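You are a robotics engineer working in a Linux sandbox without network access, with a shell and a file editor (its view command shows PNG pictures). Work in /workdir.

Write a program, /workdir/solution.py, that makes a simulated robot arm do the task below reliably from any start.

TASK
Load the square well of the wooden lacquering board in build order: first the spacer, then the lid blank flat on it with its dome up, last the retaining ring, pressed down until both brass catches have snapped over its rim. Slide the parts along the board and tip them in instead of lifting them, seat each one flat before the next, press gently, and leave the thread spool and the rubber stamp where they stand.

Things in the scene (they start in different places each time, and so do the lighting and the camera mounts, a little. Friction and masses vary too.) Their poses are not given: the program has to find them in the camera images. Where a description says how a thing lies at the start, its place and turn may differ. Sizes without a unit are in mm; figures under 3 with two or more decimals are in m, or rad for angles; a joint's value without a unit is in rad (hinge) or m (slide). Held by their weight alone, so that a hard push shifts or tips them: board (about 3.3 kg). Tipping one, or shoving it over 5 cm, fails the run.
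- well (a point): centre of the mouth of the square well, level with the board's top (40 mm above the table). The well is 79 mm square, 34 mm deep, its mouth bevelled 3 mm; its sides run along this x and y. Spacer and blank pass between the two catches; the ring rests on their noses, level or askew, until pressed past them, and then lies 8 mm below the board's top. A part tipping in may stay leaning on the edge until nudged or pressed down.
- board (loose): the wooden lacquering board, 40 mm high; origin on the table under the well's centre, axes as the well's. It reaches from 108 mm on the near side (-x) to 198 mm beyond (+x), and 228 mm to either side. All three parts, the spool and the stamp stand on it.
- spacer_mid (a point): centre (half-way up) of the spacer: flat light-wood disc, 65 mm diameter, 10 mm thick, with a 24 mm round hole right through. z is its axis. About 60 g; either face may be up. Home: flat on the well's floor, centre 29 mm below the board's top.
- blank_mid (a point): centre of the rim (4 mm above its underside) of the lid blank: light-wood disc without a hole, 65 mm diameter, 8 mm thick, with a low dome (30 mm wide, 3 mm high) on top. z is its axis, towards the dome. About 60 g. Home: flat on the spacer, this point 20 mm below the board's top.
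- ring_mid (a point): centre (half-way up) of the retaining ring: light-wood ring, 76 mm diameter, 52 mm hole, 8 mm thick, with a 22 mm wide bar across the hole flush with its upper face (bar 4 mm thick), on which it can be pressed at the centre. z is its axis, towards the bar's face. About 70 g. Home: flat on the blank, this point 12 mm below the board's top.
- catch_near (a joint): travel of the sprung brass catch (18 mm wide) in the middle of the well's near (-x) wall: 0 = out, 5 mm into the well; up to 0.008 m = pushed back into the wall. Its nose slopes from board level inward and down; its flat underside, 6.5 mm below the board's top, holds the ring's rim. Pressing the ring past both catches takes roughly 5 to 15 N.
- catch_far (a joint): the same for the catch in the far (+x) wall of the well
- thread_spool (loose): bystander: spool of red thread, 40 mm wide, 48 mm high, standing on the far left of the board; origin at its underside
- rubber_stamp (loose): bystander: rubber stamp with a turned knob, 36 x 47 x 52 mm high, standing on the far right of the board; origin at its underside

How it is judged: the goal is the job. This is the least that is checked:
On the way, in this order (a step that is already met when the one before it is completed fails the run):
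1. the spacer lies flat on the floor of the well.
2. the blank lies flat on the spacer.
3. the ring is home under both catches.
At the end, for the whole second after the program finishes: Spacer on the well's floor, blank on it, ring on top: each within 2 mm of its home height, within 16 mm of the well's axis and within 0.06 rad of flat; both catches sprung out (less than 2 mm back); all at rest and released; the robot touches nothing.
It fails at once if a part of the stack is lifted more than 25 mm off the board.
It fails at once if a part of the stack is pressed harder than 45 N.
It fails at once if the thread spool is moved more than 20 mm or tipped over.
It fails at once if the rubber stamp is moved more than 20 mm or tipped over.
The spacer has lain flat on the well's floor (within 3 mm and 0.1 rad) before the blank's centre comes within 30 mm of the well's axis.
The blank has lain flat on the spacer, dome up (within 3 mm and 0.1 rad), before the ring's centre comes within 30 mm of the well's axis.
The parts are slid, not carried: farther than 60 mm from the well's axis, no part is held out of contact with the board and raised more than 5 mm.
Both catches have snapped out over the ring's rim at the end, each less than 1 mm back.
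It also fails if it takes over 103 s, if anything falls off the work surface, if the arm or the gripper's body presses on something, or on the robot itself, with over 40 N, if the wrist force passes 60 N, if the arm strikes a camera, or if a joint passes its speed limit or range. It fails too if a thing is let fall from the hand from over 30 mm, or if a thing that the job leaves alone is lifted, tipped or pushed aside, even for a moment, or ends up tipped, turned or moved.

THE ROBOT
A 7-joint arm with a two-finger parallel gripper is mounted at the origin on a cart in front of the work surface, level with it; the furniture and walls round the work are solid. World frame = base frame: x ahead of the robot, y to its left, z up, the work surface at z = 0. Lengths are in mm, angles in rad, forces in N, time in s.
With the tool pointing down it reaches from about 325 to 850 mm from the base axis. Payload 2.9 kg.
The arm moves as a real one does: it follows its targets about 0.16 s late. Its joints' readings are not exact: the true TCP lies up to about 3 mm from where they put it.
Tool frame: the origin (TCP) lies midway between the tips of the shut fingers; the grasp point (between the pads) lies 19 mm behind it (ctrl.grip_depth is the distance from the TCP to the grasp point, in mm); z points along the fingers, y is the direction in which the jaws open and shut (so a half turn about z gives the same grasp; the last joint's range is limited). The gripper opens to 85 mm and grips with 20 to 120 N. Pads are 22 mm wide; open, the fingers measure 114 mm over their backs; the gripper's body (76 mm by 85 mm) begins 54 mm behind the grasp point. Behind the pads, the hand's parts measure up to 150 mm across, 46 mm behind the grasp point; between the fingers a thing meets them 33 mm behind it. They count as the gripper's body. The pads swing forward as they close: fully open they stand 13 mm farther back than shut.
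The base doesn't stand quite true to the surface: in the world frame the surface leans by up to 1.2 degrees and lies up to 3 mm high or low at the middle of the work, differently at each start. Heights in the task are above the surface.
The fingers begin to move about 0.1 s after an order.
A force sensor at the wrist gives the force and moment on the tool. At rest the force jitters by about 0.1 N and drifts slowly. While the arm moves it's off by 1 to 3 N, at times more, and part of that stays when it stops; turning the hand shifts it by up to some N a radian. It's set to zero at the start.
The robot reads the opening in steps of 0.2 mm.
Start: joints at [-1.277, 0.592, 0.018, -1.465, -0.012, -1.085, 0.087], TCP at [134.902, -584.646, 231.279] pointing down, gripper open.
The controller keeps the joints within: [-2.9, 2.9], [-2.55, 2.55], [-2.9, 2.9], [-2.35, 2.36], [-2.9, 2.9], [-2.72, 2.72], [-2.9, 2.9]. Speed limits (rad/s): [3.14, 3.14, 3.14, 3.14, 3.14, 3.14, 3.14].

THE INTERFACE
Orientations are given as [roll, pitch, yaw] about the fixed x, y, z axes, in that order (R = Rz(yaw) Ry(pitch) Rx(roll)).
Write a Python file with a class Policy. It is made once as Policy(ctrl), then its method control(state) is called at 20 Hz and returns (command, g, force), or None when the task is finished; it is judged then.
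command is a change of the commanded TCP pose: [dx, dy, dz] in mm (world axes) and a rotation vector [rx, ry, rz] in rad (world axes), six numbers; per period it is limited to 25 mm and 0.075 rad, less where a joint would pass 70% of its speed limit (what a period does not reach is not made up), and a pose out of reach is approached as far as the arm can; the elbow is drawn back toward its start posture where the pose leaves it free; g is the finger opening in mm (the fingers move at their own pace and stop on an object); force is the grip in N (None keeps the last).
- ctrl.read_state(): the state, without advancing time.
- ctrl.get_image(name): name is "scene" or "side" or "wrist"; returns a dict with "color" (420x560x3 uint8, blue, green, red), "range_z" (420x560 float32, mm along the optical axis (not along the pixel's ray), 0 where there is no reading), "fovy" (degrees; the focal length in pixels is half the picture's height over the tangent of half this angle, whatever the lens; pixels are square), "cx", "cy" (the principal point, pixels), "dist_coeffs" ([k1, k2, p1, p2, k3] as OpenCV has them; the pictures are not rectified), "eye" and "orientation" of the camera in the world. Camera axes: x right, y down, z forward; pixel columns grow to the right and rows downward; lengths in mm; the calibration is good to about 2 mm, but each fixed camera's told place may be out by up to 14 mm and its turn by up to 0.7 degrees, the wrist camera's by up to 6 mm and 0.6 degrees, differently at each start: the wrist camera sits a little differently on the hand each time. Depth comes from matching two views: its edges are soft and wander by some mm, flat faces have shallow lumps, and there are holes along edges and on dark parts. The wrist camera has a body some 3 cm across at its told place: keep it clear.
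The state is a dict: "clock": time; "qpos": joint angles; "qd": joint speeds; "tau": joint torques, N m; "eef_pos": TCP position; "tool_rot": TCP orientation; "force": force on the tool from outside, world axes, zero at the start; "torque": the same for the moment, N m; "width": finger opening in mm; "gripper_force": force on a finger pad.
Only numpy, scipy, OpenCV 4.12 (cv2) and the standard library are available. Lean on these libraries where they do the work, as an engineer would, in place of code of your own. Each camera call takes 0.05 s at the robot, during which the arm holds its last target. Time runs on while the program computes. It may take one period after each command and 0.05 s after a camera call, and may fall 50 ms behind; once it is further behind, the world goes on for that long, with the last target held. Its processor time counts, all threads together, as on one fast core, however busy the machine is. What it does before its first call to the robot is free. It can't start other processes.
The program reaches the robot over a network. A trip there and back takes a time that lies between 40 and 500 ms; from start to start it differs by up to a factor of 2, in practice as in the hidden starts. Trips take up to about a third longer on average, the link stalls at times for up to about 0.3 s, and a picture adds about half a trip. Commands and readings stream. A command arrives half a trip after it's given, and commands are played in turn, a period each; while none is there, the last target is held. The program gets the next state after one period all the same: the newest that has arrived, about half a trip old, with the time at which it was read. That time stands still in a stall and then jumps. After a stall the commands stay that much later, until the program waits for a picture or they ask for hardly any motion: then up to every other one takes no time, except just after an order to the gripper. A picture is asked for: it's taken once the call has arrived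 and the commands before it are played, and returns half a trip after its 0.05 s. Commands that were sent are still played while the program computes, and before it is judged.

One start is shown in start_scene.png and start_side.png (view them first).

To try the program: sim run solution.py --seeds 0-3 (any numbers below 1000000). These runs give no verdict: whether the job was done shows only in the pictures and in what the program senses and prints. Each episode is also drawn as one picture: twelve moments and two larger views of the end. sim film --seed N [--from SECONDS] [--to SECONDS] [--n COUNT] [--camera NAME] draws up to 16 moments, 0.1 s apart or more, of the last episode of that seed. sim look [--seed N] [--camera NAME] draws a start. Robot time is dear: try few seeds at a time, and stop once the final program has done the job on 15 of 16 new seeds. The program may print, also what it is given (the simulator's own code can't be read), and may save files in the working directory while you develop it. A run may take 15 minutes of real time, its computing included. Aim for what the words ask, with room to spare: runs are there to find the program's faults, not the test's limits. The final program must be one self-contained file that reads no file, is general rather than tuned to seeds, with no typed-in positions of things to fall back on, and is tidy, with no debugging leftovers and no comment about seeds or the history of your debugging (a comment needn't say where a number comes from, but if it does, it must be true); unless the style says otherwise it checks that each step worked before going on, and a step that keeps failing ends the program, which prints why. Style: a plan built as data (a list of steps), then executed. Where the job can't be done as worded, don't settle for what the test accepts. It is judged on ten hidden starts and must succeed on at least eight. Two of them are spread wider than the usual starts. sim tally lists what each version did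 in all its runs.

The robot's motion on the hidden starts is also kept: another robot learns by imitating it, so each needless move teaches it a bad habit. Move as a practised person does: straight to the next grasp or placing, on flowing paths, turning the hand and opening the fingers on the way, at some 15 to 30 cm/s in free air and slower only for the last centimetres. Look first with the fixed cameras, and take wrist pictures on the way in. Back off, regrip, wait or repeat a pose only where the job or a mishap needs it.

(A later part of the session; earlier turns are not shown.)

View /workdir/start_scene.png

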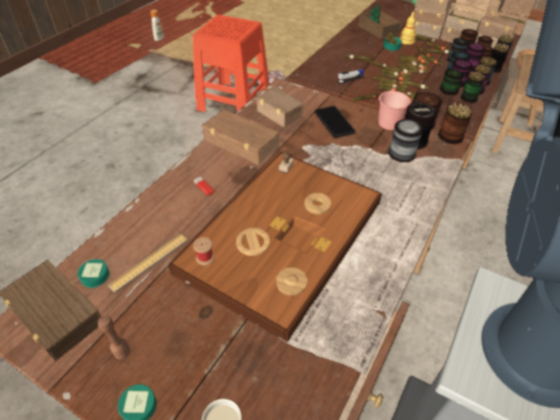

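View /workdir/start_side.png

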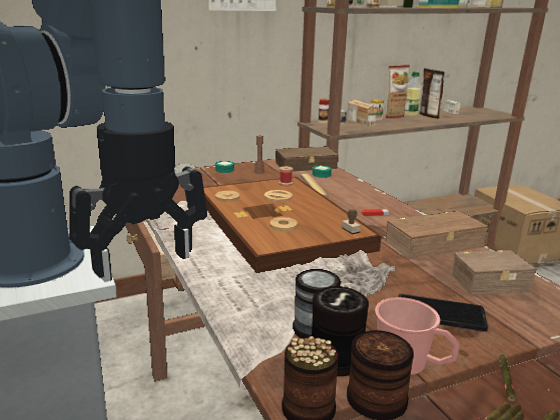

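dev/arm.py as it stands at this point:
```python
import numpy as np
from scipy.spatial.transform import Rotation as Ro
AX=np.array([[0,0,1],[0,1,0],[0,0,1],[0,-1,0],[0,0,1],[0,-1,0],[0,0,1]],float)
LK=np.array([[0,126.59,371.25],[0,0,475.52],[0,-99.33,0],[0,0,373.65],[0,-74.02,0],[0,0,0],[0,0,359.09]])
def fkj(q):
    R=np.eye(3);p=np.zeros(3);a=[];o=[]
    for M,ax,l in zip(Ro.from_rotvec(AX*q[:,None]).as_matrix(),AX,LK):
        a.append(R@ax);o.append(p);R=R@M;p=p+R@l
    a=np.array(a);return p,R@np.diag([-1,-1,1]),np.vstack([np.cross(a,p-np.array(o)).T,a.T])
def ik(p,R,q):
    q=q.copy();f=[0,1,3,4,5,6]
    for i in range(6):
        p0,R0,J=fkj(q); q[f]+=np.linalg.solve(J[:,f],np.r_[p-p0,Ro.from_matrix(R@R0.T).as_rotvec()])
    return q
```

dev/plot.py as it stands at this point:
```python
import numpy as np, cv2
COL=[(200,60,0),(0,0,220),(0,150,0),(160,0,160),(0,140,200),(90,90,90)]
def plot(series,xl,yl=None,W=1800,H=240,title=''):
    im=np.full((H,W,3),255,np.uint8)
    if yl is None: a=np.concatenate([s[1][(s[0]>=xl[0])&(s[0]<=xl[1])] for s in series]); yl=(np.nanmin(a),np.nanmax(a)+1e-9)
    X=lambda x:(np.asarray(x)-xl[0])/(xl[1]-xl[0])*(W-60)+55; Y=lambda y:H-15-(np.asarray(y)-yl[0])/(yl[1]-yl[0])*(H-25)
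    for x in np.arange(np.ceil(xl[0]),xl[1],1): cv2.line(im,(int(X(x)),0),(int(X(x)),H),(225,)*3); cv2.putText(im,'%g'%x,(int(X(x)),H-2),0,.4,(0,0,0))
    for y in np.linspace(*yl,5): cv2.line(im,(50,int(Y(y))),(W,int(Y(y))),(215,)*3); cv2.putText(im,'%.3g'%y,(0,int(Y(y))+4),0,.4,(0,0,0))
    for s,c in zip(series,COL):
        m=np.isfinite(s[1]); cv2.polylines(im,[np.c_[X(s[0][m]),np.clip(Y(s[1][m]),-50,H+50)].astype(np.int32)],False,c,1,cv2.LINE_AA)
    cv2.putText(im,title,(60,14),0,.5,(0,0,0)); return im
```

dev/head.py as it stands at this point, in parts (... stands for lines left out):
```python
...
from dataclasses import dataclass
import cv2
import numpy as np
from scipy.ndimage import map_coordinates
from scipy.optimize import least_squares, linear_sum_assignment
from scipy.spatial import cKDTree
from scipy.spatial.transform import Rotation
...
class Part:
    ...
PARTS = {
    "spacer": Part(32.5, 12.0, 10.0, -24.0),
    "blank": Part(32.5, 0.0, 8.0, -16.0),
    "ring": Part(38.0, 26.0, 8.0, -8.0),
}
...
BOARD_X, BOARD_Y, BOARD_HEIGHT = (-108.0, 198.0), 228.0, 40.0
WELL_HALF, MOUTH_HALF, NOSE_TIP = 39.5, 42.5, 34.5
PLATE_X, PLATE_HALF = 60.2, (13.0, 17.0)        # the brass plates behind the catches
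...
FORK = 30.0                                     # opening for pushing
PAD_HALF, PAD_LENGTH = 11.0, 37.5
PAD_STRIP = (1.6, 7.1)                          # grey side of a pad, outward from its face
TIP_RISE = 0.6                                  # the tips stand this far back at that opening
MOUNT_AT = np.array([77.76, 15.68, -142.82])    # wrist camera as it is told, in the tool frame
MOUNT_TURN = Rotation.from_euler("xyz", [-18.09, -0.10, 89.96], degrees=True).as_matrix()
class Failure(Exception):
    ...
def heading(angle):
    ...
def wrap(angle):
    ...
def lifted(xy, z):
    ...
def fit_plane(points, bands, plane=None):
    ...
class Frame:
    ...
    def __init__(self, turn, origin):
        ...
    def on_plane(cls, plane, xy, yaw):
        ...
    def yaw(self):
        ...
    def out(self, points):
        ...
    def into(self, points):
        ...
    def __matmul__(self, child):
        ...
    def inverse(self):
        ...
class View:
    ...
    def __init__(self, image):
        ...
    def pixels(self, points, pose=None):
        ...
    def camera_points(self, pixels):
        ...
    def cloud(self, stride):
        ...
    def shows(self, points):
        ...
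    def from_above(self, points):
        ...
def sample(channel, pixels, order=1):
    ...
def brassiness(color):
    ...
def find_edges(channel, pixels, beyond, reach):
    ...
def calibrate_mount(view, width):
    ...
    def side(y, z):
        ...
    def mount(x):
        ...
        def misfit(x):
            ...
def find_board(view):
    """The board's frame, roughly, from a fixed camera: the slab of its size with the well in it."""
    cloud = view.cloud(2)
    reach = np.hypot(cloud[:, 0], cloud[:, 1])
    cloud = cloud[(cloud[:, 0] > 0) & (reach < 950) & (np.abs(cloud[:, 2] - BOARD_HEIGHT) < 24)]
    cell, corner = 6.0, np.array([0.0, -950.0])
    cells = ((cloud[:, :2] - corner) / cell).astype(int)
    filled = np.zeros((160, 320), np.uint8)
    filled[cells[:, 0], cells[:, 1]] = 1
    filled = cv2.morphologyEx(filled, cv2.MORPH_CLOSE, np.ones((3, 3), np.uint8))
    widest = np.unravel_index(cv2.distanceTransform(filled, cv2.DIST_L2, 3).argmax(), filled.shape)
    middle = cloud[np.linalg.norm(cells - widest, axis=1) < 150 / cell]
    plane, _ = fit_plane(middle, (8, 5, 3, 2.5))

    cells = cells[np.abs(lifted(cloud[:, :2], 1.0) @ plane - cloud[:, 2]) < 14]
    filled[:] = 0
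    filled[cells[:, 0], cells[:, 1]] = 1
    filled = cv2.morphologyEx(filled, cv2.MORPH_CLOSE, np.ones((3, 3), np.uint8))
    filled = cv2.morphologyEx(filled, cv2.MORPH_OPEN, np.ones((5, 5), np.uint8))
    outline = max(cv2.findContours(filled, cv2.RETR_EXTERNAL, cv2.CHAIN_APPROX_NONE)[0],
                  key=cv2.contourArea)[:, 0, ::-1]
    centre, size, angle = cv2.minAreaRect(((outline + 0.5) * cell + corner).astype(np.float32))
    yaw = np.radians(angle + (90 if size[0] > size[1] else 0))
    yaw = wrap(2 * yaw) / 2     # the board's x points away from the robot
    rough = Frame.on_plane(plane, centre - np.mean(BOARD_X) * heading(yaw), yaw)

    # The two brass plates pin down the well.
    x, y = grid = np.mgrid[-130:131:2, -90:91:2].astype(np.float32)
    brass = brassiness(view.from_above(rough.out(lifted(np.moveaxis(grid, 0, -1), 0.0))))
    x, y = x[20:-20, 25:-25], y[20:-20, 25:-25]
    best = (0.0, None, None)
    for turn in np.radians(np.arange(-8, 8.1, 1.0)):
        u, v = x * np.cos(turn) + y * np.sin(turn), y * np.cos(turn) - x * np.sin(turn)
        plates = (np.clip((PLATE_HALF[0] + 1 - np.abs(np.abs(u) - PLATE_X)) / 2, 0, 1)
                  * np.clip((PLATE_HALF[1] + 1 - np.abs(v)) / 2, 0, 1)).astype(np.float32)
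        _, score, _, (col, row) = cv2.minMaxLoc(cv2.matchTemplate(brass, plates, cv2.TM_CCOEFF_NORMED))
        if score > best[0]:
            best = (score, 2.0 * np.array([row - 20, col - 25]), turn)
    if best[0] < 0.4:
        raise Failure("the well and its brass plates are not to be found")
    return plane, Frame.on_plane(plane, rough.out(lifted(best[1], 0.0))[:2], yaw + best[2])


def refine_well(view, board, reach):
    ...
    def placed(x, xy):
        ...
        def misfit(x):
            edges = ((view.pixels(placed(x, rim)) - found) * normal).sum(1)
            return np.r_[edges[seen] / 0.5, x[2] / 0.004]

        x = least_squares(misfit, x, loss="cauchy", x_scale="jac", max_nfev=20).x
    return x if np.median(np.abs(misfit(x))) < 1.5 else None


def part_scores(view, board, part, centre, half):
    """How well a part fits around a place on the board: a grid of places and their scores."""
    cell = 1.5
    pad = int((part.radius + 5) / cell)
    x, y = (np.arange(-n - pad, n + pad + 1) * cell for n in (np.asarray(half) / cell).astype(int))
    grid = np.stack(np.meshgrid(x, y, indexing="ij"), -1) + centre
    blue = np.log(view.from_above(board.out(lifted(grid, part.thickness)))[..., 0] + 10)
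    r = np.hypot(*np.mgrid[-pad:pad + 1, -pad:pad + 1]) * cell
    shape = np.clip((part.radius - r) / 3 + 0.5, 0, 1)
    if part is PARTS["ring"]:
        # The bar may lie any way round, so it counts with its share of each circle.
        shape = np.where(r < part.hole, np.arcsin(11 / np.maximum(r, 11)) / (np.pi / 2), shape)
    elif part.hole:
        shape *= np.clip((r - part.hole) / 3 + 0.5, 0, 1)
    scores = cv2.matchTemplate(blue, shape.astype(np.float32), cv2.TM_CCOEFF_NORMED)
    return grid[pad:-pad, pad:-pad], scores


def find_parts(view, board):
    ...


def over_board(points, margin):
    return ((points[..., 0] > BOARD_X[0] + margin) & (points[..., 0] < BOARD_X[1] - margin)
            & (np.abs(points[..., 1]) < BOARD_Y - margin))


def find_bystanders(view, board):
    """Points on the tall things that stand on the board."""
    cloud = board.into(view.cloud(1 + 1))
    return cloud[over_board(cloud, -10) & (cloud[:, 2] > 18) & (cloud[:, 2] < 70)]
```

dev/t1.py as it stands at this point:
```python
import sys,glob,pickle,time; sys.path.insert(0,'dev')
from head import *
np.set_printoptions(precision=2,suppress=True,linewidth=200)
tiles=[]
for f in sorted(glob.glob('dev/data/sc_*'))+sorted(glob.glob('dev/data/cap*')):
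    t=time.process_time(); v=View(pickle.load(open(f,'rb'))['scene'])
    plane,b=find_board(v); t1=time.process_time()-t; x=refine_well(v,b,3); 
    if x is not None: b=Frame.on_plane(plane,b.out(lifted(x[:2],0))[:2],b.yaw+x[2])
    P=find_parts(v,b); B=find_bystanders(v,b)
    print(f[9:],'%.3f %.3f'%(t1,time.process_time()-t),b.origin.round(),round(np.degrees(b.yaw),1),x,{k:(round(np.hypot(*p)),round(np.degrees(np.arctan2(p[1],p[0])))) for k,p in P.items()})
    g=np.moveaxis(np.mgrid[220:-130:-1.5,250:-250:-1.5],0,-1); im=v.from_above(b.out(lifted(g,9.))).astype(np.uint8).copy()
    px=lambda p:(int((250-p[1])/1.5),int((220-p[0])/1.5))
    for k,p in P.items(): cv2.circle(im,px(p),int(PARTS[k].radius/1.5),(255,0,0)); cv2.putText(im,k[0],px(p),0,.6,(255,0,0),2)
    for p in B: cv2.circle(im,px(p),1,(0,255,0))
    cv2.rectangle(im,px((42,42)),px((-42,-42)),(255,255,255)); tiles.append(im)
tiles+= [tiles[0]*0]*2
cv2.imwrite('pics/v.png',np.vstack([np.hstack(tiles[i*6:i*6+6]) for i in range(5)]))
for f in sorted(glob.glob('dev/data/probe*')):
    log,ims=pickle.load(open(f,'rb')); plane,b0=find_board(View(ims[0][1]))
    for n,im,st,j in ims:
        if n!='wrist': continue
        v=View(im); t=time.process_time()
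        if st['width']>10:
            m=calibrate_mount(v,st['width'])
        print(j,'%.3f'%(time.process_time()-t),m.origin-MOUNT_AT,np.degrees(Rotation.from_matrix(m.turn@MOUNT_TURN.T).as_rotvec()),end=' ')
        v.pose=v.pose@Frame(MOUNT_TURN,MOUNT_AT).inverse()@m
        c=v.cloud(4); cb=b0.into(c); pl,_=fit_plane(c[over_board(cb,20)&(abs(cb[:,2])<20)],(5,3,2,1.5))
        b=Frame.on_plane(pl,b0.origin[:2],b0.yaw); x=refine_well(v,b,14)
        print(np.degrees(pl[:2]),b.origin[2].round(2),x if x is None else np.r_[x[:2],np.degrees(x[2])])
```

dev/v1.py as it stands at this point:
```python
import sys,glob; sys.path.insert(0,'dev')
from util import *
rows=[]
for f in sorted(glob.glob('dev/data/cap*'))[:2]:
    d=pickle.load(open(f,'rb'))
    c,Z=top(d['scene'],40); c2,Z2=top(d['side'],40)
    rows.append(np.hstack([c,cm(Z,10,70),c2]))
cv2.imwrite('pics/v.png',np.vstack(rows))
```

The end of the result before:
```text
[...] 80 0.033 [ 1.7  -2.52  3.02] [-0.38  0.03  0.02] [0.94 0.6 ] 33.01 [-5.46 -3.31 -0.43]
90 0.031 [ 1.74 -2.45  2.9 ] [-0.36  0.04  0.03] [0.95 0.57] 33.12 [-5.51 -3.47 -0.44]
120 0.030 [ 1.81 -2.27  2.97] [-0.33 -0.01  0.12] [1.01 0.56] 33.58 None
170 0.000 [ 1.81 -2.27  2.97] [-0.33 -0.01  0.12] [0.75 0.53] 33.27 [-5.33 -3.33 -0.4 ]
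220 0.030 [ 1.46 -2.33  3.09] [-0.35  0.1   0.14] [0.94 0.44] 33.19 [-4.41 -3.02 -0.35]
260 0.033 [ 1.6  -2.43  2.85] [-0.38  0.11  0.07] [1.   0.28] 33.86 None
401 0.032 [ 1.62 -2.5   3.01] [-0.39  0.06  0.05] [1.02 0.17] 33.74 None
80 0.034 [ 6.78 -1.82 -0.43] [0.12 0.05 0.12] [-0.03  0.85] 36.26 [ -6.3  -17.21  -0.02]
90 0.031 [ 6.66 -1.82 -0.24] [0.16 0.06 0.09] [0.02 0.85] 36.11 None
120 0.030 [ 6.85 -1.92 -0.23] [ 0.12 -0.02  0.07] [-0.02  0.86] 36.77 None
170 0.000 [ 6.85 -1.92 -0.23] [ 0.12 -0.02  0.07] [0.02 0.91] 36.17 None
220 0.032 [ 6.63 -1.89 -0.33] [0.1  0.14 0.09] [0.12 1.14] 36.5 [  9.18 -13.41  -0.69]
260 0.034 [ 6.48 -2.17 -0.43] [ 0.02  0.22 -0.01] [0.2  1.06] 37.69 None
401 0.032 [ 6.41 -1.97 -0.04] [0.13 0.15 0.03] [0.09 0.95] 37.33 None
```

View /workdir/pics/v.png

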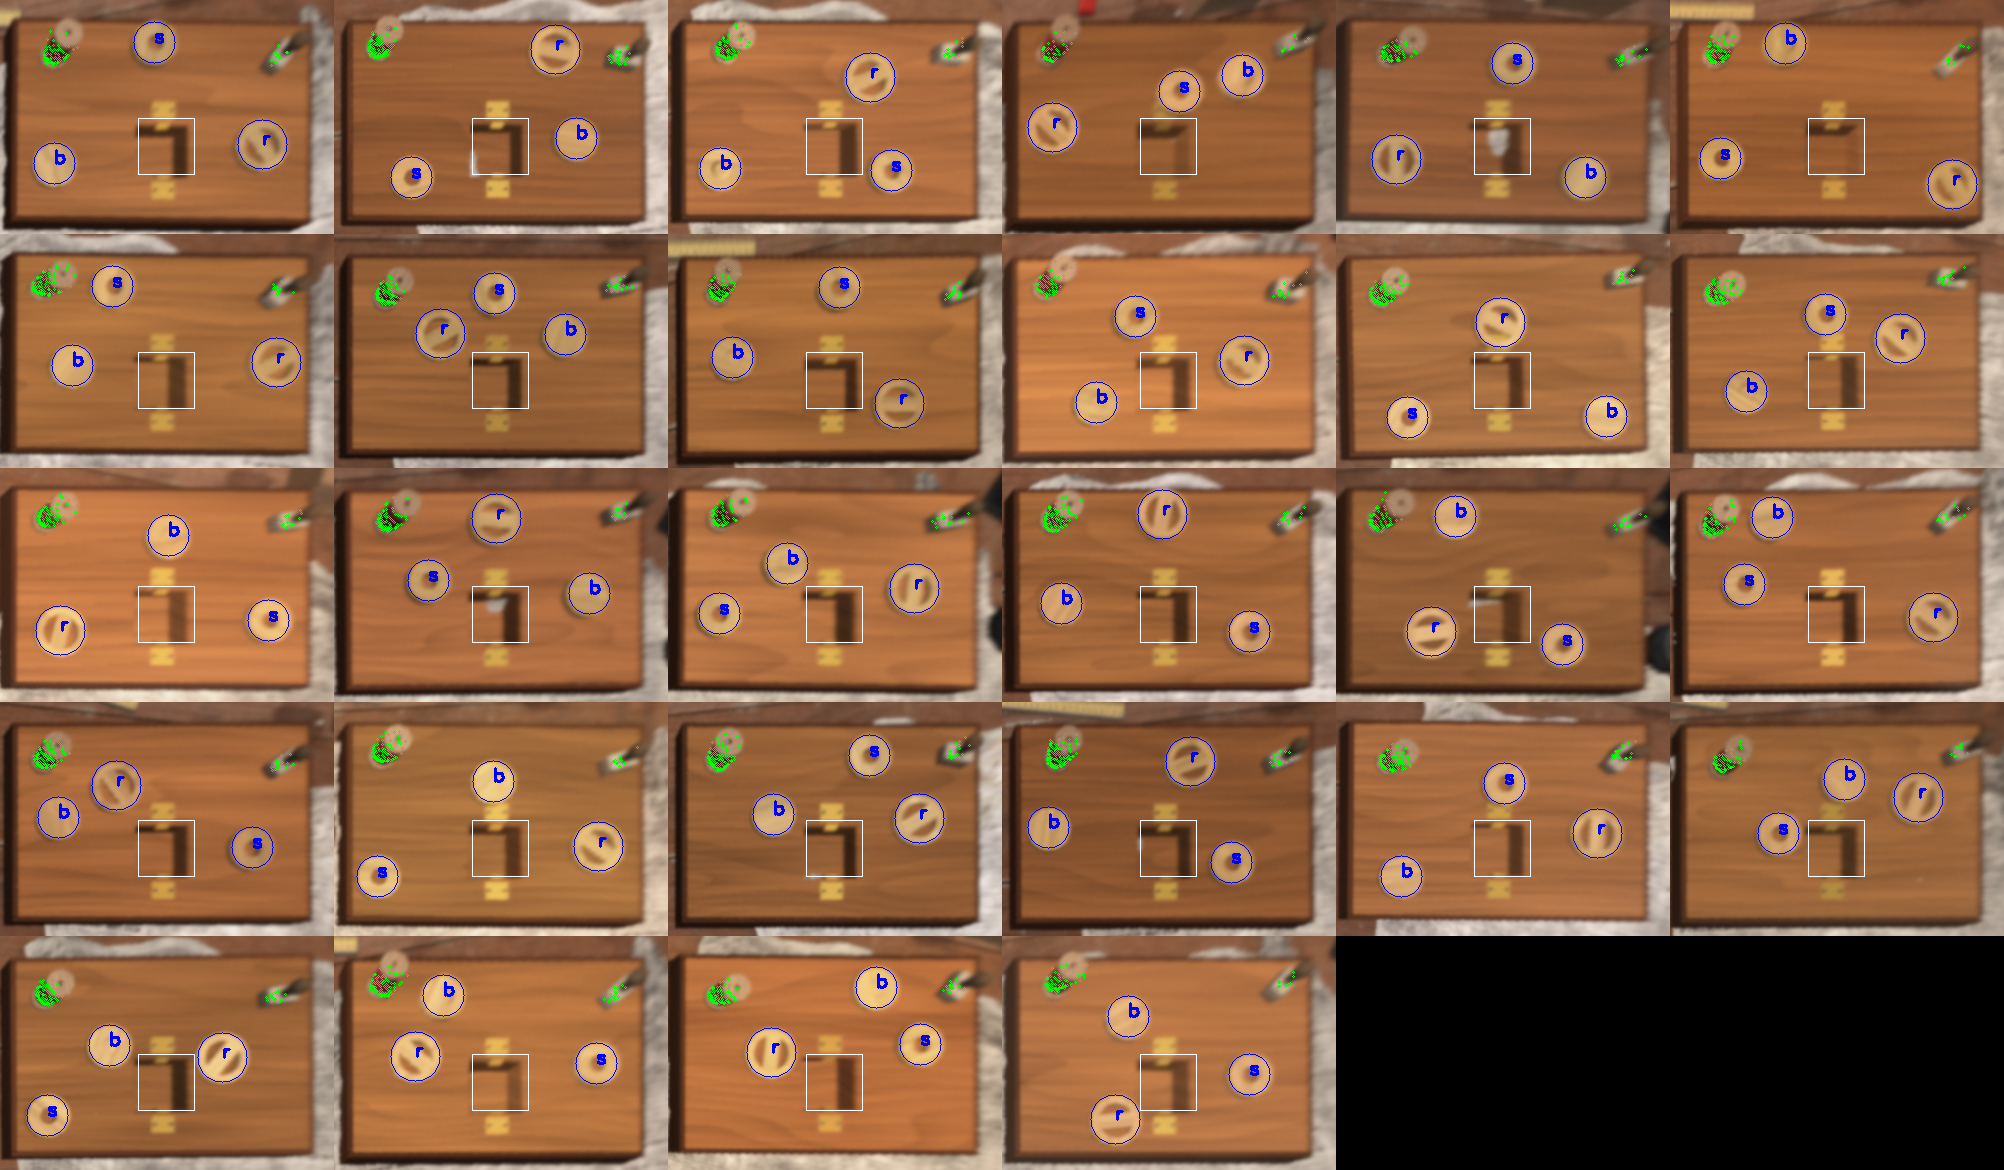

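```bash
cd /workdir; cat > dev/id3.py <<'E'
import sys,glob,pickle; sys.path.insert(0,'dev')
from arm import *; from plot import *
np.set_printoptions(precision=3,suppress=True,linewidth=220)
q0=np.array([-1.277,0.592,0.018,-1.465,-0.012,-1.085,0.087]);p0,R0,_=fkj(q0); print(p0,Ro.from_matrix(R0).as_euler('xyz'))
log,ims=pickle.load(open('dev/data/probe_22850.pkl','rb'))
Rs=Ro.from_euler('xyz',log[0][0]['tool_rot']).as_matrix(); ps=log[0][0]['eef_pos']
P=np.array([l[1]-ps+p0 for l in log]); R=(Ro.from_euler('xyz',[l[2] for l in log])*Ro.from_matrix(Rs.T@R0)).as_matrix()
Q=np.array([l[0]['qpos'] for l in log])
def run(k,W=np.ones(7),cap=9):
    q=q0.copy();o=[]
    for p,r in zip(P,R):
        for it in range(2):
            a,b,J=fkj(q); Ji=np.linalg.pinv(J); d=Ji@np.r_[p-a,Ro.from_matrix(r@b.T).as_rotvec()]
            if it==0: n=k*(np.eye(7)-Ji@J)@(W*(q0-q)); d+=n*min(1,cap/(abs(n).max()+1e-12))
            q=q+d
        o.append(q)
    return np.array(o)
i=np.arange(len(Q)); S=[((i-8)/20,Q[:,2])]+[(i/20,run(k)[:,2]) for k in (0,.01,.03,.1)]
cv2.imwrite('pics/v.png',np.vstack([plot(S,(0,21),H=500,title='q3 measured(blue), k=0 red,.01 green,.03 purple,.1 orange'),plot([((i-8)/20,np.array([l[0]['qd'][2] for l in log]))],(0,21))]))
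E
python3 dev/id3.py
```

View /workdir/pics/v.png

```text
[ 134.811 -584.556  231.24 ] [ 3.141  0.    -1.343]
```

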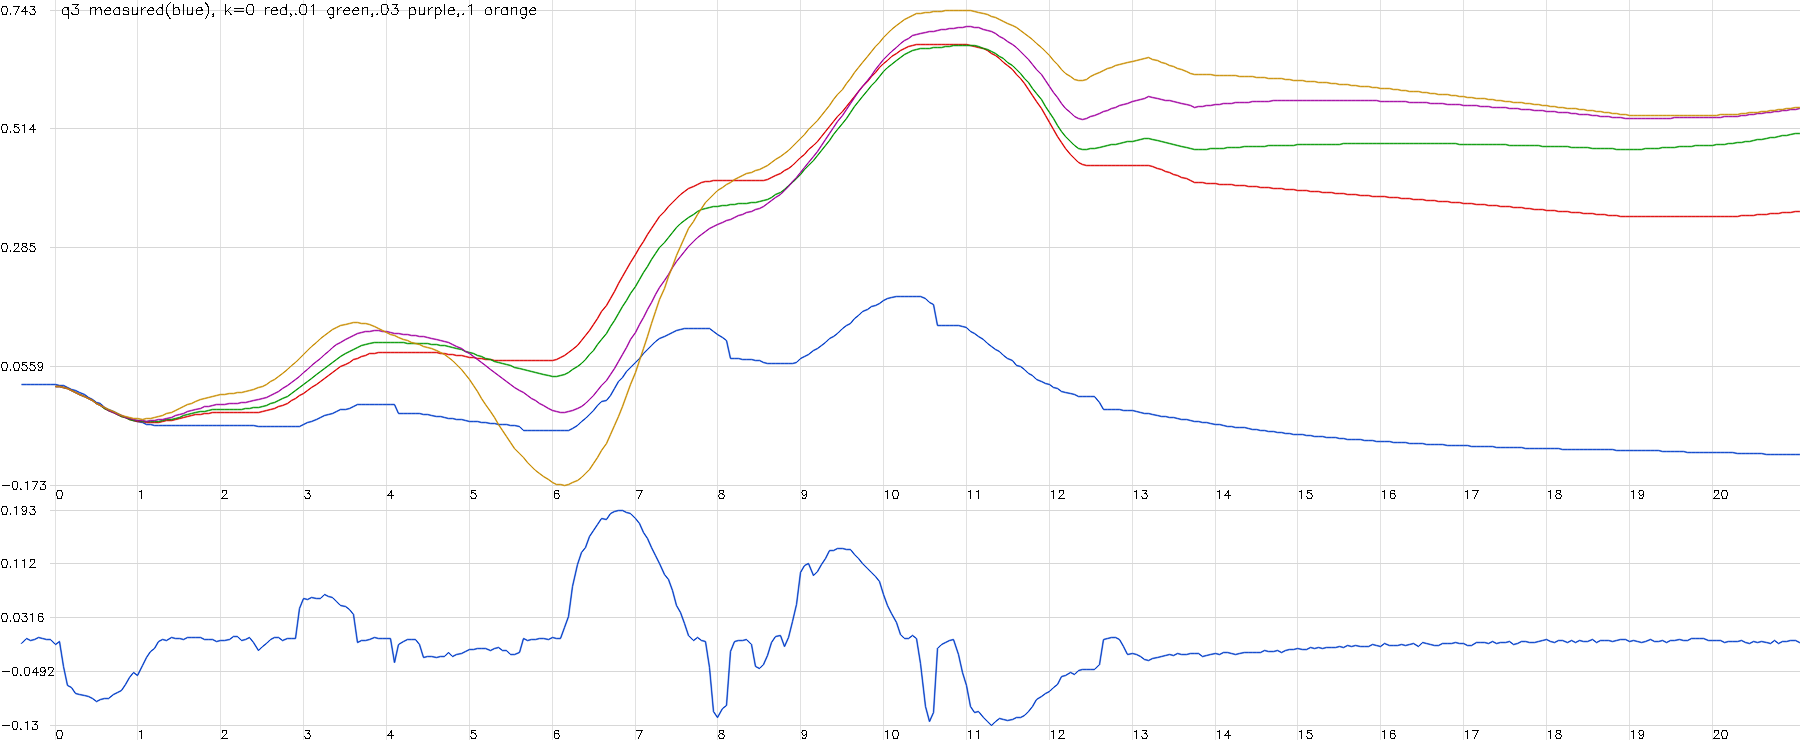

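```bash
cd /workdir; python3 - <<'E'
s=open('dev/head.py').read()
a=s.index("    # The two brass plates pin down the well."); b=s.index("def part_scores")
s=s[:a]+'''    return locate_well(view, rough, 40)


def moved(board, shift, turn):
    """The board's frame shifted and turned in its own plane."""
    return board @ Frame(Rotation.from_rotvec([0, 0, turn]).as_matrix(), lifted(shift, 0.0))


def locate_well(view, board, span):
    """The board's frame set roughly on the two brass plates, searching `span` to each side."""
    cell, slack = 2.0, int(span / 2)
    grid = np.moveaxis(np.mgrid[-42 - slack:43 + slack, -16 - slack:17 + slack], 0, -1) * cell
    brass = brassiness(view.from_above(board.out(lifted(grid, 0.0))))
    window, matches = grid[slack:-slack, slack:-slack], []
    for turn in np.radians(np.arange(-8, 8.1, 1.0)):
        inset = np.minimum(PLATE_HALF[0] - np.abs(np.abs(window @ heading(turn)) - PLATE_X),
                           PLATE_HALF[1] - np.abs(window @ heading(turn + np.pi / 2)))
        plates = np.clip(inset / cell + 0.5, 0, 1).astype(np.float32)
        _, score, _, at = cv2.minMaxLoc(cv2.matchTemplate(brass, plates, cv2.TM_CCOEFF_NORMED))
        matches.append((score, at[::-1], turn))
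    score, at, turn = max(matches)
    if score < 0.4:
        raise Failure("the well and its brass plates are not to be found")
    return moved(board, (np.array(at) - slack) * cell, turn)


def refine_well(view, board):
    """The board's frame fitted to the edges of the plates; None if too little of them shows."""
    line = np.linspace(-0.85, 0.85, 14)[:, None]
    normals = np.repeat([[1.0, 0], [-1, 0], [0, 1], [0, -1]], len(line), axis=0)
    rim = (normals + np.tile(line, (4, 1)) * normals[:, ::-1]) * PLATE_HALF
    rim = lifted(np.r_[rim + [PLATE_X, 0], rim - [PLATE_X, 0]], 0.0)
    normals = lifted(np.r_[normals, normals], 0.0)

    def placed(x, points):
        return moved(board, x[:2], x[2]).out(points)

    def misfit(x):
        edges = ((view.pixels(placed(x, rim)) - found) * normal).sum(1)
        return np.r_[edges[seen] / 0.5, x[2] / 0.004]

    brass, x = brassiness(view.color), np.zeros(3)
    per_mm = view.focal / view.pose.into(board.origin)[2]
    for reach in (4.0, 1.5):
        found, normal, fall = find_edges(brass, view.pixels(placed(x, rim)),
                                         view.pixels(placed(x, rim + normals)),
                                         np.ceil(max(reach * per_mm, 2)))
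        seen = view.shows(placed(x, rim)) & (fall > 5)
        if min((seen & (normals[:, axis] != 0)).sum() for axis in (0, 1)) < 12:
            return None
        x = least_squares(misfit, x, loss="cauchy", x_scale="jac", max_nfev=20).x
    return moved(board, x[:2], x[2]) if np.median(np.abs(misfit(x))) < 1.5 else None


'''+s[b:]
s=s[:s.index("def find_bystanders")]
open('dev/head.py','w').write(s)
E
cat > dev/tail.py <<'E'
def find_bystanders(view, board):
    """Where the tall things stand on the board."""
    cloud = board.into(view.cloud(2))
    tall = cloud[over_board(cloud, 0) & (cloud[:, 2] > 20) & (cloud[:, 2] < 70)]
    places = []
    while len(tall):
        near = np.linalg.norm(tall[:, :2] - tall[tall[:, 2].argmax(), :2], axis=1) < 55
        if near.sum() >= 4:
            places.append(np.median(tall[near & (tall[:, 2] >= np.median(tall[near, 2])), :2], 0))
        tall = tall[~near]
    return places


def level_board(view, board):
    """The board's frame laid on its top as this picture's depth shows it."""
    cloud = view.cloud(5)
    local = board.into(cloud)
    top = over_board(local, 25) & (np.abs(local[:, :2]).max(axis=1) > MOUTH_HALF + 8)
    plane, _ = fit_plane(local[top & (np.abs(local[:, 2]) < 30)], (6, 3, 2, 1.5))
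    return board @ Frame.on_plane(plane, np.zeros(2), 0.0)


def part_in_view(view, board, part, place):
    """The place of a part expected near `place`; None if it doesn't show there."""
    rim = place + (part.radius + 3) * heading(np.linspace(0, 2 * np.pi, 24, endpoint=False)).T
    if view.shows(board.out(lifted(rim, part.thickness))).mean() < 0.8:
        return None
    grid, scores = part_scores(view, board, part, place, np.array([12, 12]))
    return grid.reshape(-1, 2)[scores.argmax()] if scores.max() > 0.55 else None


def face_in_well(view, board, part):
    """The plane of a part's upper face in the well's mouth; None if the part isn't there."""
    cloud = board.into(view.cloud(3))
    inside = np.abs(cloud[:, :2]).max(axis=1) < NOSE_TIP - 2
    if part is PARTS["ring"]:
        inside &= np.abs(np.hypot(cloud[:, 0], cloud[:, 1]) - (part.radius + part.hole) / 2) < 3.5
    cloud = cloud[inside & (cloud[:, 2] < 14)]
    face = cloud[cloud[:, 2] > part.home - part.thickness / 2 + 0.5]
    if len(face) < max(0.3 * len(cloud), 40):
        return None
    trios = face[np.random.default_rng(0).integers(len(face), size=(60, 3))]
    planes = (np.linalg.pinv(lifted(trios[..., :2], 1.0)) @ trios[..., 2:])[..., 0]
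    votes = (np.abs(planes @ lifted(face[:, :2], 1.0).T - face[:, 2]) < 1.0).sum(1)
    return fit_plane(face, (1.5, 1.2), planes[votes.argmax()])[0]


def catches_out(view, board):
    """Whether brass shows over the ring's rim at each catch that is in the picture."""
    brass = brassiness(view.color) / view.color[..., 1].clip(1)
    across = np.linspace(-5, 5, 7)
    for side in (-1, 1):
        tip = board.out(lifted(np.c_[np.full(7, side * (NOSE_TIP + 1.5)), across], -5.0))
        rim = board.out(lifted(np.c_[np.full(7, side * (NOSE_TIP - 3.5)), across], -8.0))
        if view.shows(tip).all() and view.shows(rim).all():
            if sample(brass, view.pixels(tip)).mean() < sample(brass, view.pixels(rim)).mean() + 0.12:
                return False
    return True


# ------------------------------------------------------------------------------------ moving

PERIOD = 0.05
TRAVEL, LOWER, SLIDE, TIP = 270.0, 70.0, 80.0, 45.0     # speeds, mm/s
TURN_RATE = 1.3                                         # rad/s
REACH = (350.0, 820.0)
YAW_RANGE = 2.3                                         # hand's yaw about the arm's direction


class Arm:
    """Streams TCP targets; a pose is (x, y, z, yaw) with the tool pointing down."""

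    START = np.array([-1.277, 0.592, 0.018, -1.465, -0.012, -1.085, 0.087])
    AXES = np.array([[0, 0, 1], [0, 1, 0], [0, 0, 1], [0, -1, 0], [0, 0, 1], [0, -1, 0], [0, 0, 1.0]])
    LINKS = np.array([[0, 126.59, 371.25], [0, 0, 475.52], [0, -99.33, 0], [0, 0, 373.65],
                      [0, -74.02, 0], [0, 0, 0], [0, 0, 359.09]])
    # A joint that reverses sticks until its servo has wound up; a lead on its target frees it.
    STICTION = np.array([0, 0.006, 0, 0.005, 0, 0.004, 0])      # servo error that equals friction
    REVERSAL = 0.003                                            # travel that counts as a reversal
    WIND_UP = 0.25                                              # time constant of the integrator

    def __init__(self):
        self.state = None
        self.opening = FORK
        self.joints = self.START.copy()
        self.sent = self.kinematics(self.joints)[0]
        self.pose = np.r_[self.sent.origin, self.sent.yaw]
        self.friction, self.wound = np.zeros(7), np.zeros(7)

    def kinematics(self, joints):
        """The tool's frame and its Jacobian."""
        turn, point, axes, pivots = np.eye(3), np.zeros(3), [], []
        for step, axis, link in zip(Rotation.from_rotvec(self.AXES * joints[:, None]).as_matrix(),
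                                    self.AXES, self.LINKS):
            axes.append(turn @ axis)
            pivots.append(point)
            turn = turn @ step
            point = point + turn @ link
        jacobian = np.c_[np.cross(axes, point - np.array(pivots)), axes].T
        return Frame(turn * [-1, -1, 1], point), jacobian

    @staticmethod
    def tool(pose):
        return Frame(Rotation.from_euler("xyz", [np.pi, 0, pose[3]]).as_matrix(), pose[:3])

    @staticmethod
    def twist(start, goal):
        return np.r_[goal.origin - start.origin,
                     Rotation.from_matrix(goal.turn @ start.turn.T).as_rotvec()]

    def command(self, pose):
        """The command for one period that takes the target to a pose."""
        joints, free = self.joints.copy(), [0, 1, 3, 4, 5, 6]
        joints[2] += 0.3 * (self.state["qpos"][2] - joints[2])      # the elbow is the controller's
        for _ in range(2):
            frame, jacobian = self.kinematics(joints)
            joints[free] += np.linalg.solve(jacobian[:, free], self.twist(frame, self.tool(pose)))
        self.friction = np.clip(self.friction + 2 * (joints - self.joints) / self.REVERSAL, -1, 1)
        self.wound += (self.friction - self.wound) * PERIOD / (self.WIND_UP + PERIOD)
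        target = self.kinematics(joints + self.STICTION * (self.friction - self.wound))[0]
        step = self.twist(self.sent, target)
        step /= max(1, np.linalg.norm(step[:3]) / 24, np.linalg.norm(step[3:]) / 0.074)
        self.sent = Frame(Rotation.from_rotvec(step[3:]).as_matrix() @ self.sent.turn,
                          self.sent.origin + step[:3])
        self.joints, self.pose = joints, np.array(pose)
        return step, self.opening, 20.0

    def hold(self, seconds):
        for _ in range(round(seconds / PERIOD)):
            yield self.command(self.pose)

    def follow(self, legs, until=None, blend=0.4):
        """Run through (pose, speed) legs without stopping; True if `until` cut it short."""
        poses = np.array([self.pose] + [pose for pose, _ in legs])
        steps = np.diff(poses, axis=0)
        spans = np.maximum(np.linalg.norm(steps[:, :3], axis=1) / [speed for _, speed in legs],
                           np.abs(steps[:, 3]) / TURN_RATE)
        times = np.r_[0, np.cumsum(spans + 1e-6)]
        window = np.hanning(round(blend / PERIOD) + 3)[1:-1]
        clock = np.arange(2 - len(window), times[-1] / PERIOD + len(window)) * PERIOD
        path = np.column_stack([np.convolve(np.interp(clock, times, axis), window / window.sum(), "valid")
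                                for axis in poses.T])
        for pose in path:
            if until and until():
                return True
            yield self.command(pose)
        return False


# ---------------------------------------------------------------------------------- planning

SKIM = 3.5              # height of the fingertips over the board while pushing
STANDOFF = 12.0         # gap behind a part where the fingers come down
HOVER, INSPECT, SURVEY = 30.0, 60.0, 140.0      # fingertip heights
FINGERS = np.array([PAD_HALF, FORK / 2 + 13])   # half sizes of the hand at the parts' height
KNUCKLES = np.array([20.0, FORK / 2 + 36])      # and at the bystanders' height
BYSTANDER_RADIUS = 25.0


def fork_depth(part):
    """From the TCP to the centre of a part that sits in the fork."""
    return PAD_HALF + np.sqrt(part.radius ** 2 - FORK ** 2 / 4)


def gap_to_hand(tcp, course, half, point):
    """Least distance from a point to the hand's rectangle over a series of poses."""
    offset = point - tcp
    local = np.c_[(offset * heading(course).T).sum(1), (offset * heading(course + np.pi / 2).T).sum(1)]
    return np.linalg.norm(np.maximum(np.abs(local) - half, 0), axis=1).min()


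def plan_push(board, part, place, others, bystanders):
    """TCP places and courses that bring a part to the well's edge, as straight as there's room for."""
    radial = np.arctan2(-place[1], -place[0])
    bend = np.clip((np.linalg.norm(place) - 58) / 2, 4, 35)
    t = np.linspace(0, 1, 7)[:, None]
    options = []
    for swerve in np.radians(np.arange(-70, 71, 5)):
        corner = place + bend * heading(radial + swerve)
        inward = -corner / np.linalg.norm(corner)
        centres = (1 - t) ** 2 * place + 2 * t * (1 - t) * corner + t ** 2 * (corner + bend * inward)
        tangent = (1 - t) * heading(radial + swerve) + t * inward
        courses = radial + wrap(np.arctan2(tangent[:, 1], tangent[:, 0]) - radial)
        centres = np.r_[[place - STANDOFF * heading(courses[0])], centres,
                        np.linspace(centres[-1], -50 * inward, 5)[1:]]
        courses = np.r_[courses[0], courses, [courses[-1]] * 4]
        tcp = centres - fork_depth(part) * heading(courses).T
        reach = np.linalg.norm(board.out(lifted(tcp, 0.0))[:, :2], axis=1)
        room = [reach.min() - REACH[0] + 10, REACH[1] - reach.max()]
        for other, at in others:
            room += [gap_to_hand(tcp, courses, FINGERS, at) - other.radius + 4,
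                     np.linalg.norm(centres[2:] - at, axis=1).min() - other.radius - part.radius + 6]
        room += [gap_to_hand(tcp, courses, KNUCKLES, at) - BYSTANDER_RADIUS for at in bystanders]
        cramped = np.maximum(12 - np.array(room), 0)
        options.append((abs(swerve) + 0.03 * (cramped ** 2).sum(), min(room), tcp, courses))
    _, room, tcp, courses = min(options, key=lambda option: option[0])
    if room < 0:
        raise Failure("there is no room for the hand behind the part")
    return tcp, courses


@dataclass(frozen=True)
class Step:
    """An action, the check that it worked, and what to do, a few times at most, if it didn't."""
    action: str
    part: str = None
    check: str = None
    remedy: str = None
    tries: int = 4


PLAN = [
    Step("look_over_scene"),
    Step("survey_well", "spacer"),
    Step("tip_in", "spacer", check="lies_flat", remedy="nudge"),
    Step("tip_in", "blank", check="lies_flat", remedy="nudge"),
    Step("slide_on_catches", "ring", check="covers_well", remedy="nudge"),
    Step("press_home", "ring", check="is_latched", remedy="press_home"),
]


class Policy:
    def __init__(self, ctrl):
        self.ctrl, self.arm = ctrl, Arm()
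        self.board = self.mount = self.face = None
        self.places, self.bystanders = {}, []
        self.commands = self.execute(PLAN)

    def control(self, state):
        self.arm.state = state
        return next(self.commands, None)

    def execute(self, plan):
        for step in plan:
            action = step.action
            for _ in range(step.tries):
                try:
                    yield from getattr(self, action)(step.part)
                    if step.check:
                        action = step.remedy
                        getattr(self, step.check)(step.part)
                    break
                except Failure as failure:
                    print(f"{step.action} {step.part or ''}: {failure}")
            else:
                print(f"Stopping: {step.action} {step.part or ''} failed {step.tries} times.")
                return
        print("Done: the stack is seated and both catches hold the ring.")

    # Helpers.

    def at(self, xy, height, yaw=None):
        """The arm's pose with the fingertips at a height over a place on the board."""
        rise = TIP_RISE * self.arm.opening / FORK
        return np.r_[self.board.out(lifted(xy, height - rise)), self.arm.pose[3] if yaw is None else yaw]

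    def push_for(self, name):
        """A part's push: TCP places, courses, and the hand's yaws, which need the least turning."""
        others = [(PARTS[other], at) for other, at in self.places.items() if other != name]
        tcp, courses = plan_push(self.board, PARTS[name], self.places[name], others, self.bystanders)
        world = self.board.out(lifted(tcp, 0.0))
        options = [courses + self.board.yaw + turns * np.pi for turns in range(-2, 3)]
        options = [yaws for yaws in options
                   if np.abs(yaws - np.arctan2(world[:, 1], world[:, 0])).max() < YAW_RANGE]
        return tcp, courses, min(options, key=lambda yaws: abs(yaws[0] - self.arm.pose[3]))

    def wrist_view(self):
        view = View(self.ctrl.get_image("wrist"))
        self.arm.state = self.ctrl.read_state()
        self.mount = self.mount or calibrate_mount(view, self.arm.state["width"])
        view.pose = view.pose @ Frame(MOUNT_TURN, MOUNT_AT).inverse() @ self.mount
        self.board = level_board(view, self.board)
        return view

    def update(self, view):
        """Take over the well's and the parts' places where the picture shows them."""
        self.board = refine_well(view, self.board) or self.board
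        for name, place in self.places.items():
            seen = part_in_view(view, self.board, PARTS[name], place)
            self.places[name] = place if seen is None else seen

    def inspect(self, name):
        view = self.wrist_view()
        self.places.pop(name, None)
        self.update(view)
        self.face = face_in_well(view, self.board, PARTS[name])
        if self.face is None:
            raise Failure("the part is not in the well")
        return view

    def push(self, name, last_legs):
        """Come down behind a part and slide it to the well; `last_legs(course)` ends the stroke."""
        tcp, courses, yaws = self.push_for(name)
        self.arm.opening = FORK
        behind = tcp[0] - 5 * heading(courses[0])
        legs = [(self.at(behind, HOVER, yaws[0]), TRAVEL),
                (self.at(behind, SKIM + 6, yaws[0]), LOWER),
                (self.at(tcp[0], SKIM, yaws[0]), 30.0),
                (self.at(tcp[1], SKIM, yaws[1]), 35.0)]
        legs += [(self.at(xy, SKIM, yaw), SLIDE) for xy, yaw in zip(tcp[2:], yaws[2:])]
        legs += [(self.at(along * heading(courses[-1]), height, yaws[-1]), speed)
                 for along, height, speed in last_legs]
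        yield from self.arm.follow(legs)

    # Actions.

    def look_over_scene(self, _):
        view = View(self.ctrl.get_image("scene"))
        board = find_board(view)
        self.board = refine_well(view, board) or board
        self.places = find_parts(view, self.board)
        self.bystanders = find_bystanders(view, self.board)
        yield from ()

    def survey_well(self, name):
        """Take a wrist picture of the well from the point that is least out of the way to a part."""
        tcp, _, yaws = self.push_for(name)
        spots = np.mgrid[-200:201:10, -250:251:10].reshape(2, -1).T.astype(float)
        plates = np.array([[-1, -1], [-1, 1], [1, -1], [1, 1]]) * np.add(PLATE_HALF, [PLATE_X, 0])
        ahead = (plates - spots[:, None]) @ heading(yaws[0] - self.board.yaw)
        aside = (plates - spots[:, None]) @ heading(yaws[0] - self.board.yaw + np.pi / 2)
        world = self.board.out(lifted(spots, SURVEY))
        fit = (np.all((ahead > -45) & (ahead < 128) & (np.abs(aside) < 160), axis=1)
               & (np.hypot(world[:, 0], world[:, 1]) > REACH[0]))
        way = (np.linalg.norm(world - self.arm.pose[:3], axis=1)
               + np.linalg.norm(lifted(spots - tcp[0], SURVEY - HOVER), axis=1))
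        spot = spots[np.where(fit, way, np.inf).argmin()]
        yield from self.arm.follow([(self.at(spot, SURVEY, yaws[0]), TRAVEL)], blend=0.6)
        view = self.wrist_view()
        self.board = locate_well(view, self.board, 30)
        self.update(view)

    def tip_in(self, name):
        yield from self.push(name, [(-22, SKIM, SLIDE), (0, INSPECT, 150.0)])

    def slide_on_catches(self, name):
        end = 0.5 - fork_depth(PARTS[name])
        yield from self.push(name, [(end - 12, SKIM, SLIDE), (end, SKIM, 30.0), (end, SKIM + 4, 20.0),
                                    (end, 18, 100.0), (0, HOVER, 150.0)])

    def nudge(self, name):
        uphill = self.face[:2] / np.linalg.norm(self.face[:2])
        self.arm.opening = 0.0
        start = self.face @ lifted(30 * uphill, 1.0)
        yield from self.arm.follow([(self.at(20 * uphill, start + 8), 150.0),
                                    (self.at(18 * uphill, start), 40.0),
                                    (self.at(8 * uphill, PARTS[name].home + 10), 25.0),
                                    (self.at([0, 0], INSPECT), 150.0)])

    def press_home(self, name):
        part = PARTS[name]
        self.arm.opening = 0.0
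        yield from self.arm.follow([(self.at([0, 0], self.face[2] + 6), 50.0)])
        rest = self.arm.state["force"][2]
        yield from self.arm.follow([(self.at([0, 0], part.home + 3), 4.0),
                                    (self.at([0, 0], part.home - 3), 1.0)],
                                   until=lambda: self.arm.state["force"][2] - rest > 20)
        yield from self.arm.follow([(self.at([0, 0], INSPECT), 150.0)], blend=0.2)

    # Checks.

    def lies_flat(self, name):
        self.inspect(name)
        tilt, high = np.linalg.norm(self.face[:2]), self.face[2] - PARTS[name].home
        if tilt > 0.05 or abs(high) > 2:
            raise Failure(f"it lies {high:.1f} mm high and leans by {np.arctan(tilt):.2f} rad")

    def covers_well(self, name):
        self.inspect(name)

    def is_latched(self, name):
        view = self.inspect(name)
        tilt, high = np.linalg.norm(self.face[:2]), self.face[2] - PARTS[name].home
        if tilt > 0.04 or abs(high) > 1.4:
            raise Failure(f"it lies {high:.1f} mm high and leans by {np.arctan(tilt):.2f} rad")
        if not catches_out(view, self.board):
            raise Failure("a catch has not sprung out")
E
cat dev/head.py dev/tail.py > solution.py
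cat > dev/wrap.py <<'E'


# ---- development logging ----
import pickle, time, traceback
_P=Policy
class Policy(_P):
    def __init__(s,ctrl):
        s.log=[];s.ims=[];s.ev=[]
        class C:
            def get_image(_,n):
                im=ctrl.get_image(n); s.ims.append((n,im,ctrl.read_state(),len(s.log))); return im
            def read_state(_): return ctrl.read_state()
        super().__init__(C())
    def inspect(s,name):
        try: return super().inspect(name)
        finally: print('  t=%.1f'%s.arm.state['clock'],name,'face',None if s.face is None else s.face.round(3),'well',s.board.origin.round(1))
    def control(s,st):
        t=time.process_time(); n=len(s.ims)
        try: r=super().control(st)
        except Exception: print(traceback.format_exc()); r=None
        if len(s.ims)>n: s.ev.append((len(s.log),len(s.ims)-1,s.board and (s.board.turn,s.board.origin),s.mount and (s.mount.turn,s.mount.origin),dict(s.places),s.face,time.process_time()-t))
        s.log.append((st,s.arm.pose.copy(),s.arm.sent.origin.copy(),s.arm.joints.copy(),s.arm.opening))
        if r is None:
            key=int(s.ims[0][1]['eye'][0]*1000); print('key',key)
            pickle.dump((s.log,s.ims,s.ev),open('dev/data/run_%d.pkl'%key,'wb'))
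        return r
E
cat > dev/go.sh <<'E'
#!/bin/bash
cd /workdir; cat solution.py dev/wrap.py > dev/logged.py; sim run dev/logged.py --seeds $1
E
chmod +x dev/go.sh
cat > dev/t2.py <<'E'
import sys,glob,pickle,time; sys.path.insert(0,'.')
from solution import *
np.set_printoptions(precision=1,suppress=True,linewidth=200)
for f in sorted(glob.glob('dev/data/sc_*'))+sorted(glob.glob('dev/data/cap*')):
    d=pickle.load(open(f,'rb'))
    class C:
        def get_image(s,n):
            if n!='scene': raise KeyError
            return d['scene']
    p=Policy(C()); n=0; t=time.process_time()
    try:
        while p.control(d['st']): n+=1
    except KeyError: pass
    o=[]
    for k in PARTS:
        tcp,c,y=p.push_for(k); pl=p.places.pop(k); o.append((round(np.degrees(wrap(c[0]-np.arctan2(-pl[1],-pl[0])))),round(np.degrees(y[0])))); p.arm.pose[3]=y[-1]
    print(f[9:],n,'%.2f'%(time.process_time()-t),p.board.into(p.arm.pose[:3]),o,np.array(p.bystanders).ravel())
v=View(d['scene']); c=v.cloud(1); 
for y in range(-600,-200,50):
    m=(c[:,1]>y)&(c[:,1]<y+50)&(c[:,0]>150)&(c[:,0]<650)&(c[:,2]>60)&(c[:,2]<190); print(y,m.sum() and (np.percentile(c[m,2],99).round(),np.percentile(c[m,0],[1,99])))
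E
OMP_NUM_THREADS=1 python3 dev/t2.py
```

```text
sc_215209.pkl 53 0.13 [ -20.  -130.   139.4] [(0, -6), (0, -94), (0, -102)] [ 137.3  168.5  139.3 -163. ]
sc_216723.pkl 66 0.13 [-80.  -20.  139.4] [(0, -79), (0, -92), (0, -38)] [ 146.8  182.8  134.  -180.2]
sc_217524.pkl 63 0.12 [  0.   -0.  139.4] [(0, -112), (0, -79), (0, -27)] [ 146.4  163.1  139.5 -171.1]
Traceback (most recent call last):
  File "/workdir/dev/t2.py", line 16, in <module>
    tcp,c,y=p.push_for(k); pl=p.places.pop(k); o.append((round(np.degrees(wrap(c[0]-np.arctan2(-pl[1],-pl[0])))),round(np.degrees(y[0])))); p.arm.pose[3]=y[-1]
            ~~~~~~~~~~^^^
  File "/workdir/solution.py", line 607, in push_for
    tcp, courses = plan_push(self.board, PARTS[name], self.places[name], others, self.bystanders)
                   ~~~~~~~~~^^^^^^^^^^^^^^^^^^^^^^^^^^^^^^^^^^^^^^^^^^^^^^^^^^^^^^^^^^^^^^^^^^^^^
  File "/workdir/solution.py", line 545, in plan_push
    raise Failure("there is no room for the hand behind the part")
solution.Failure: there is no room for the hand behind the part
```

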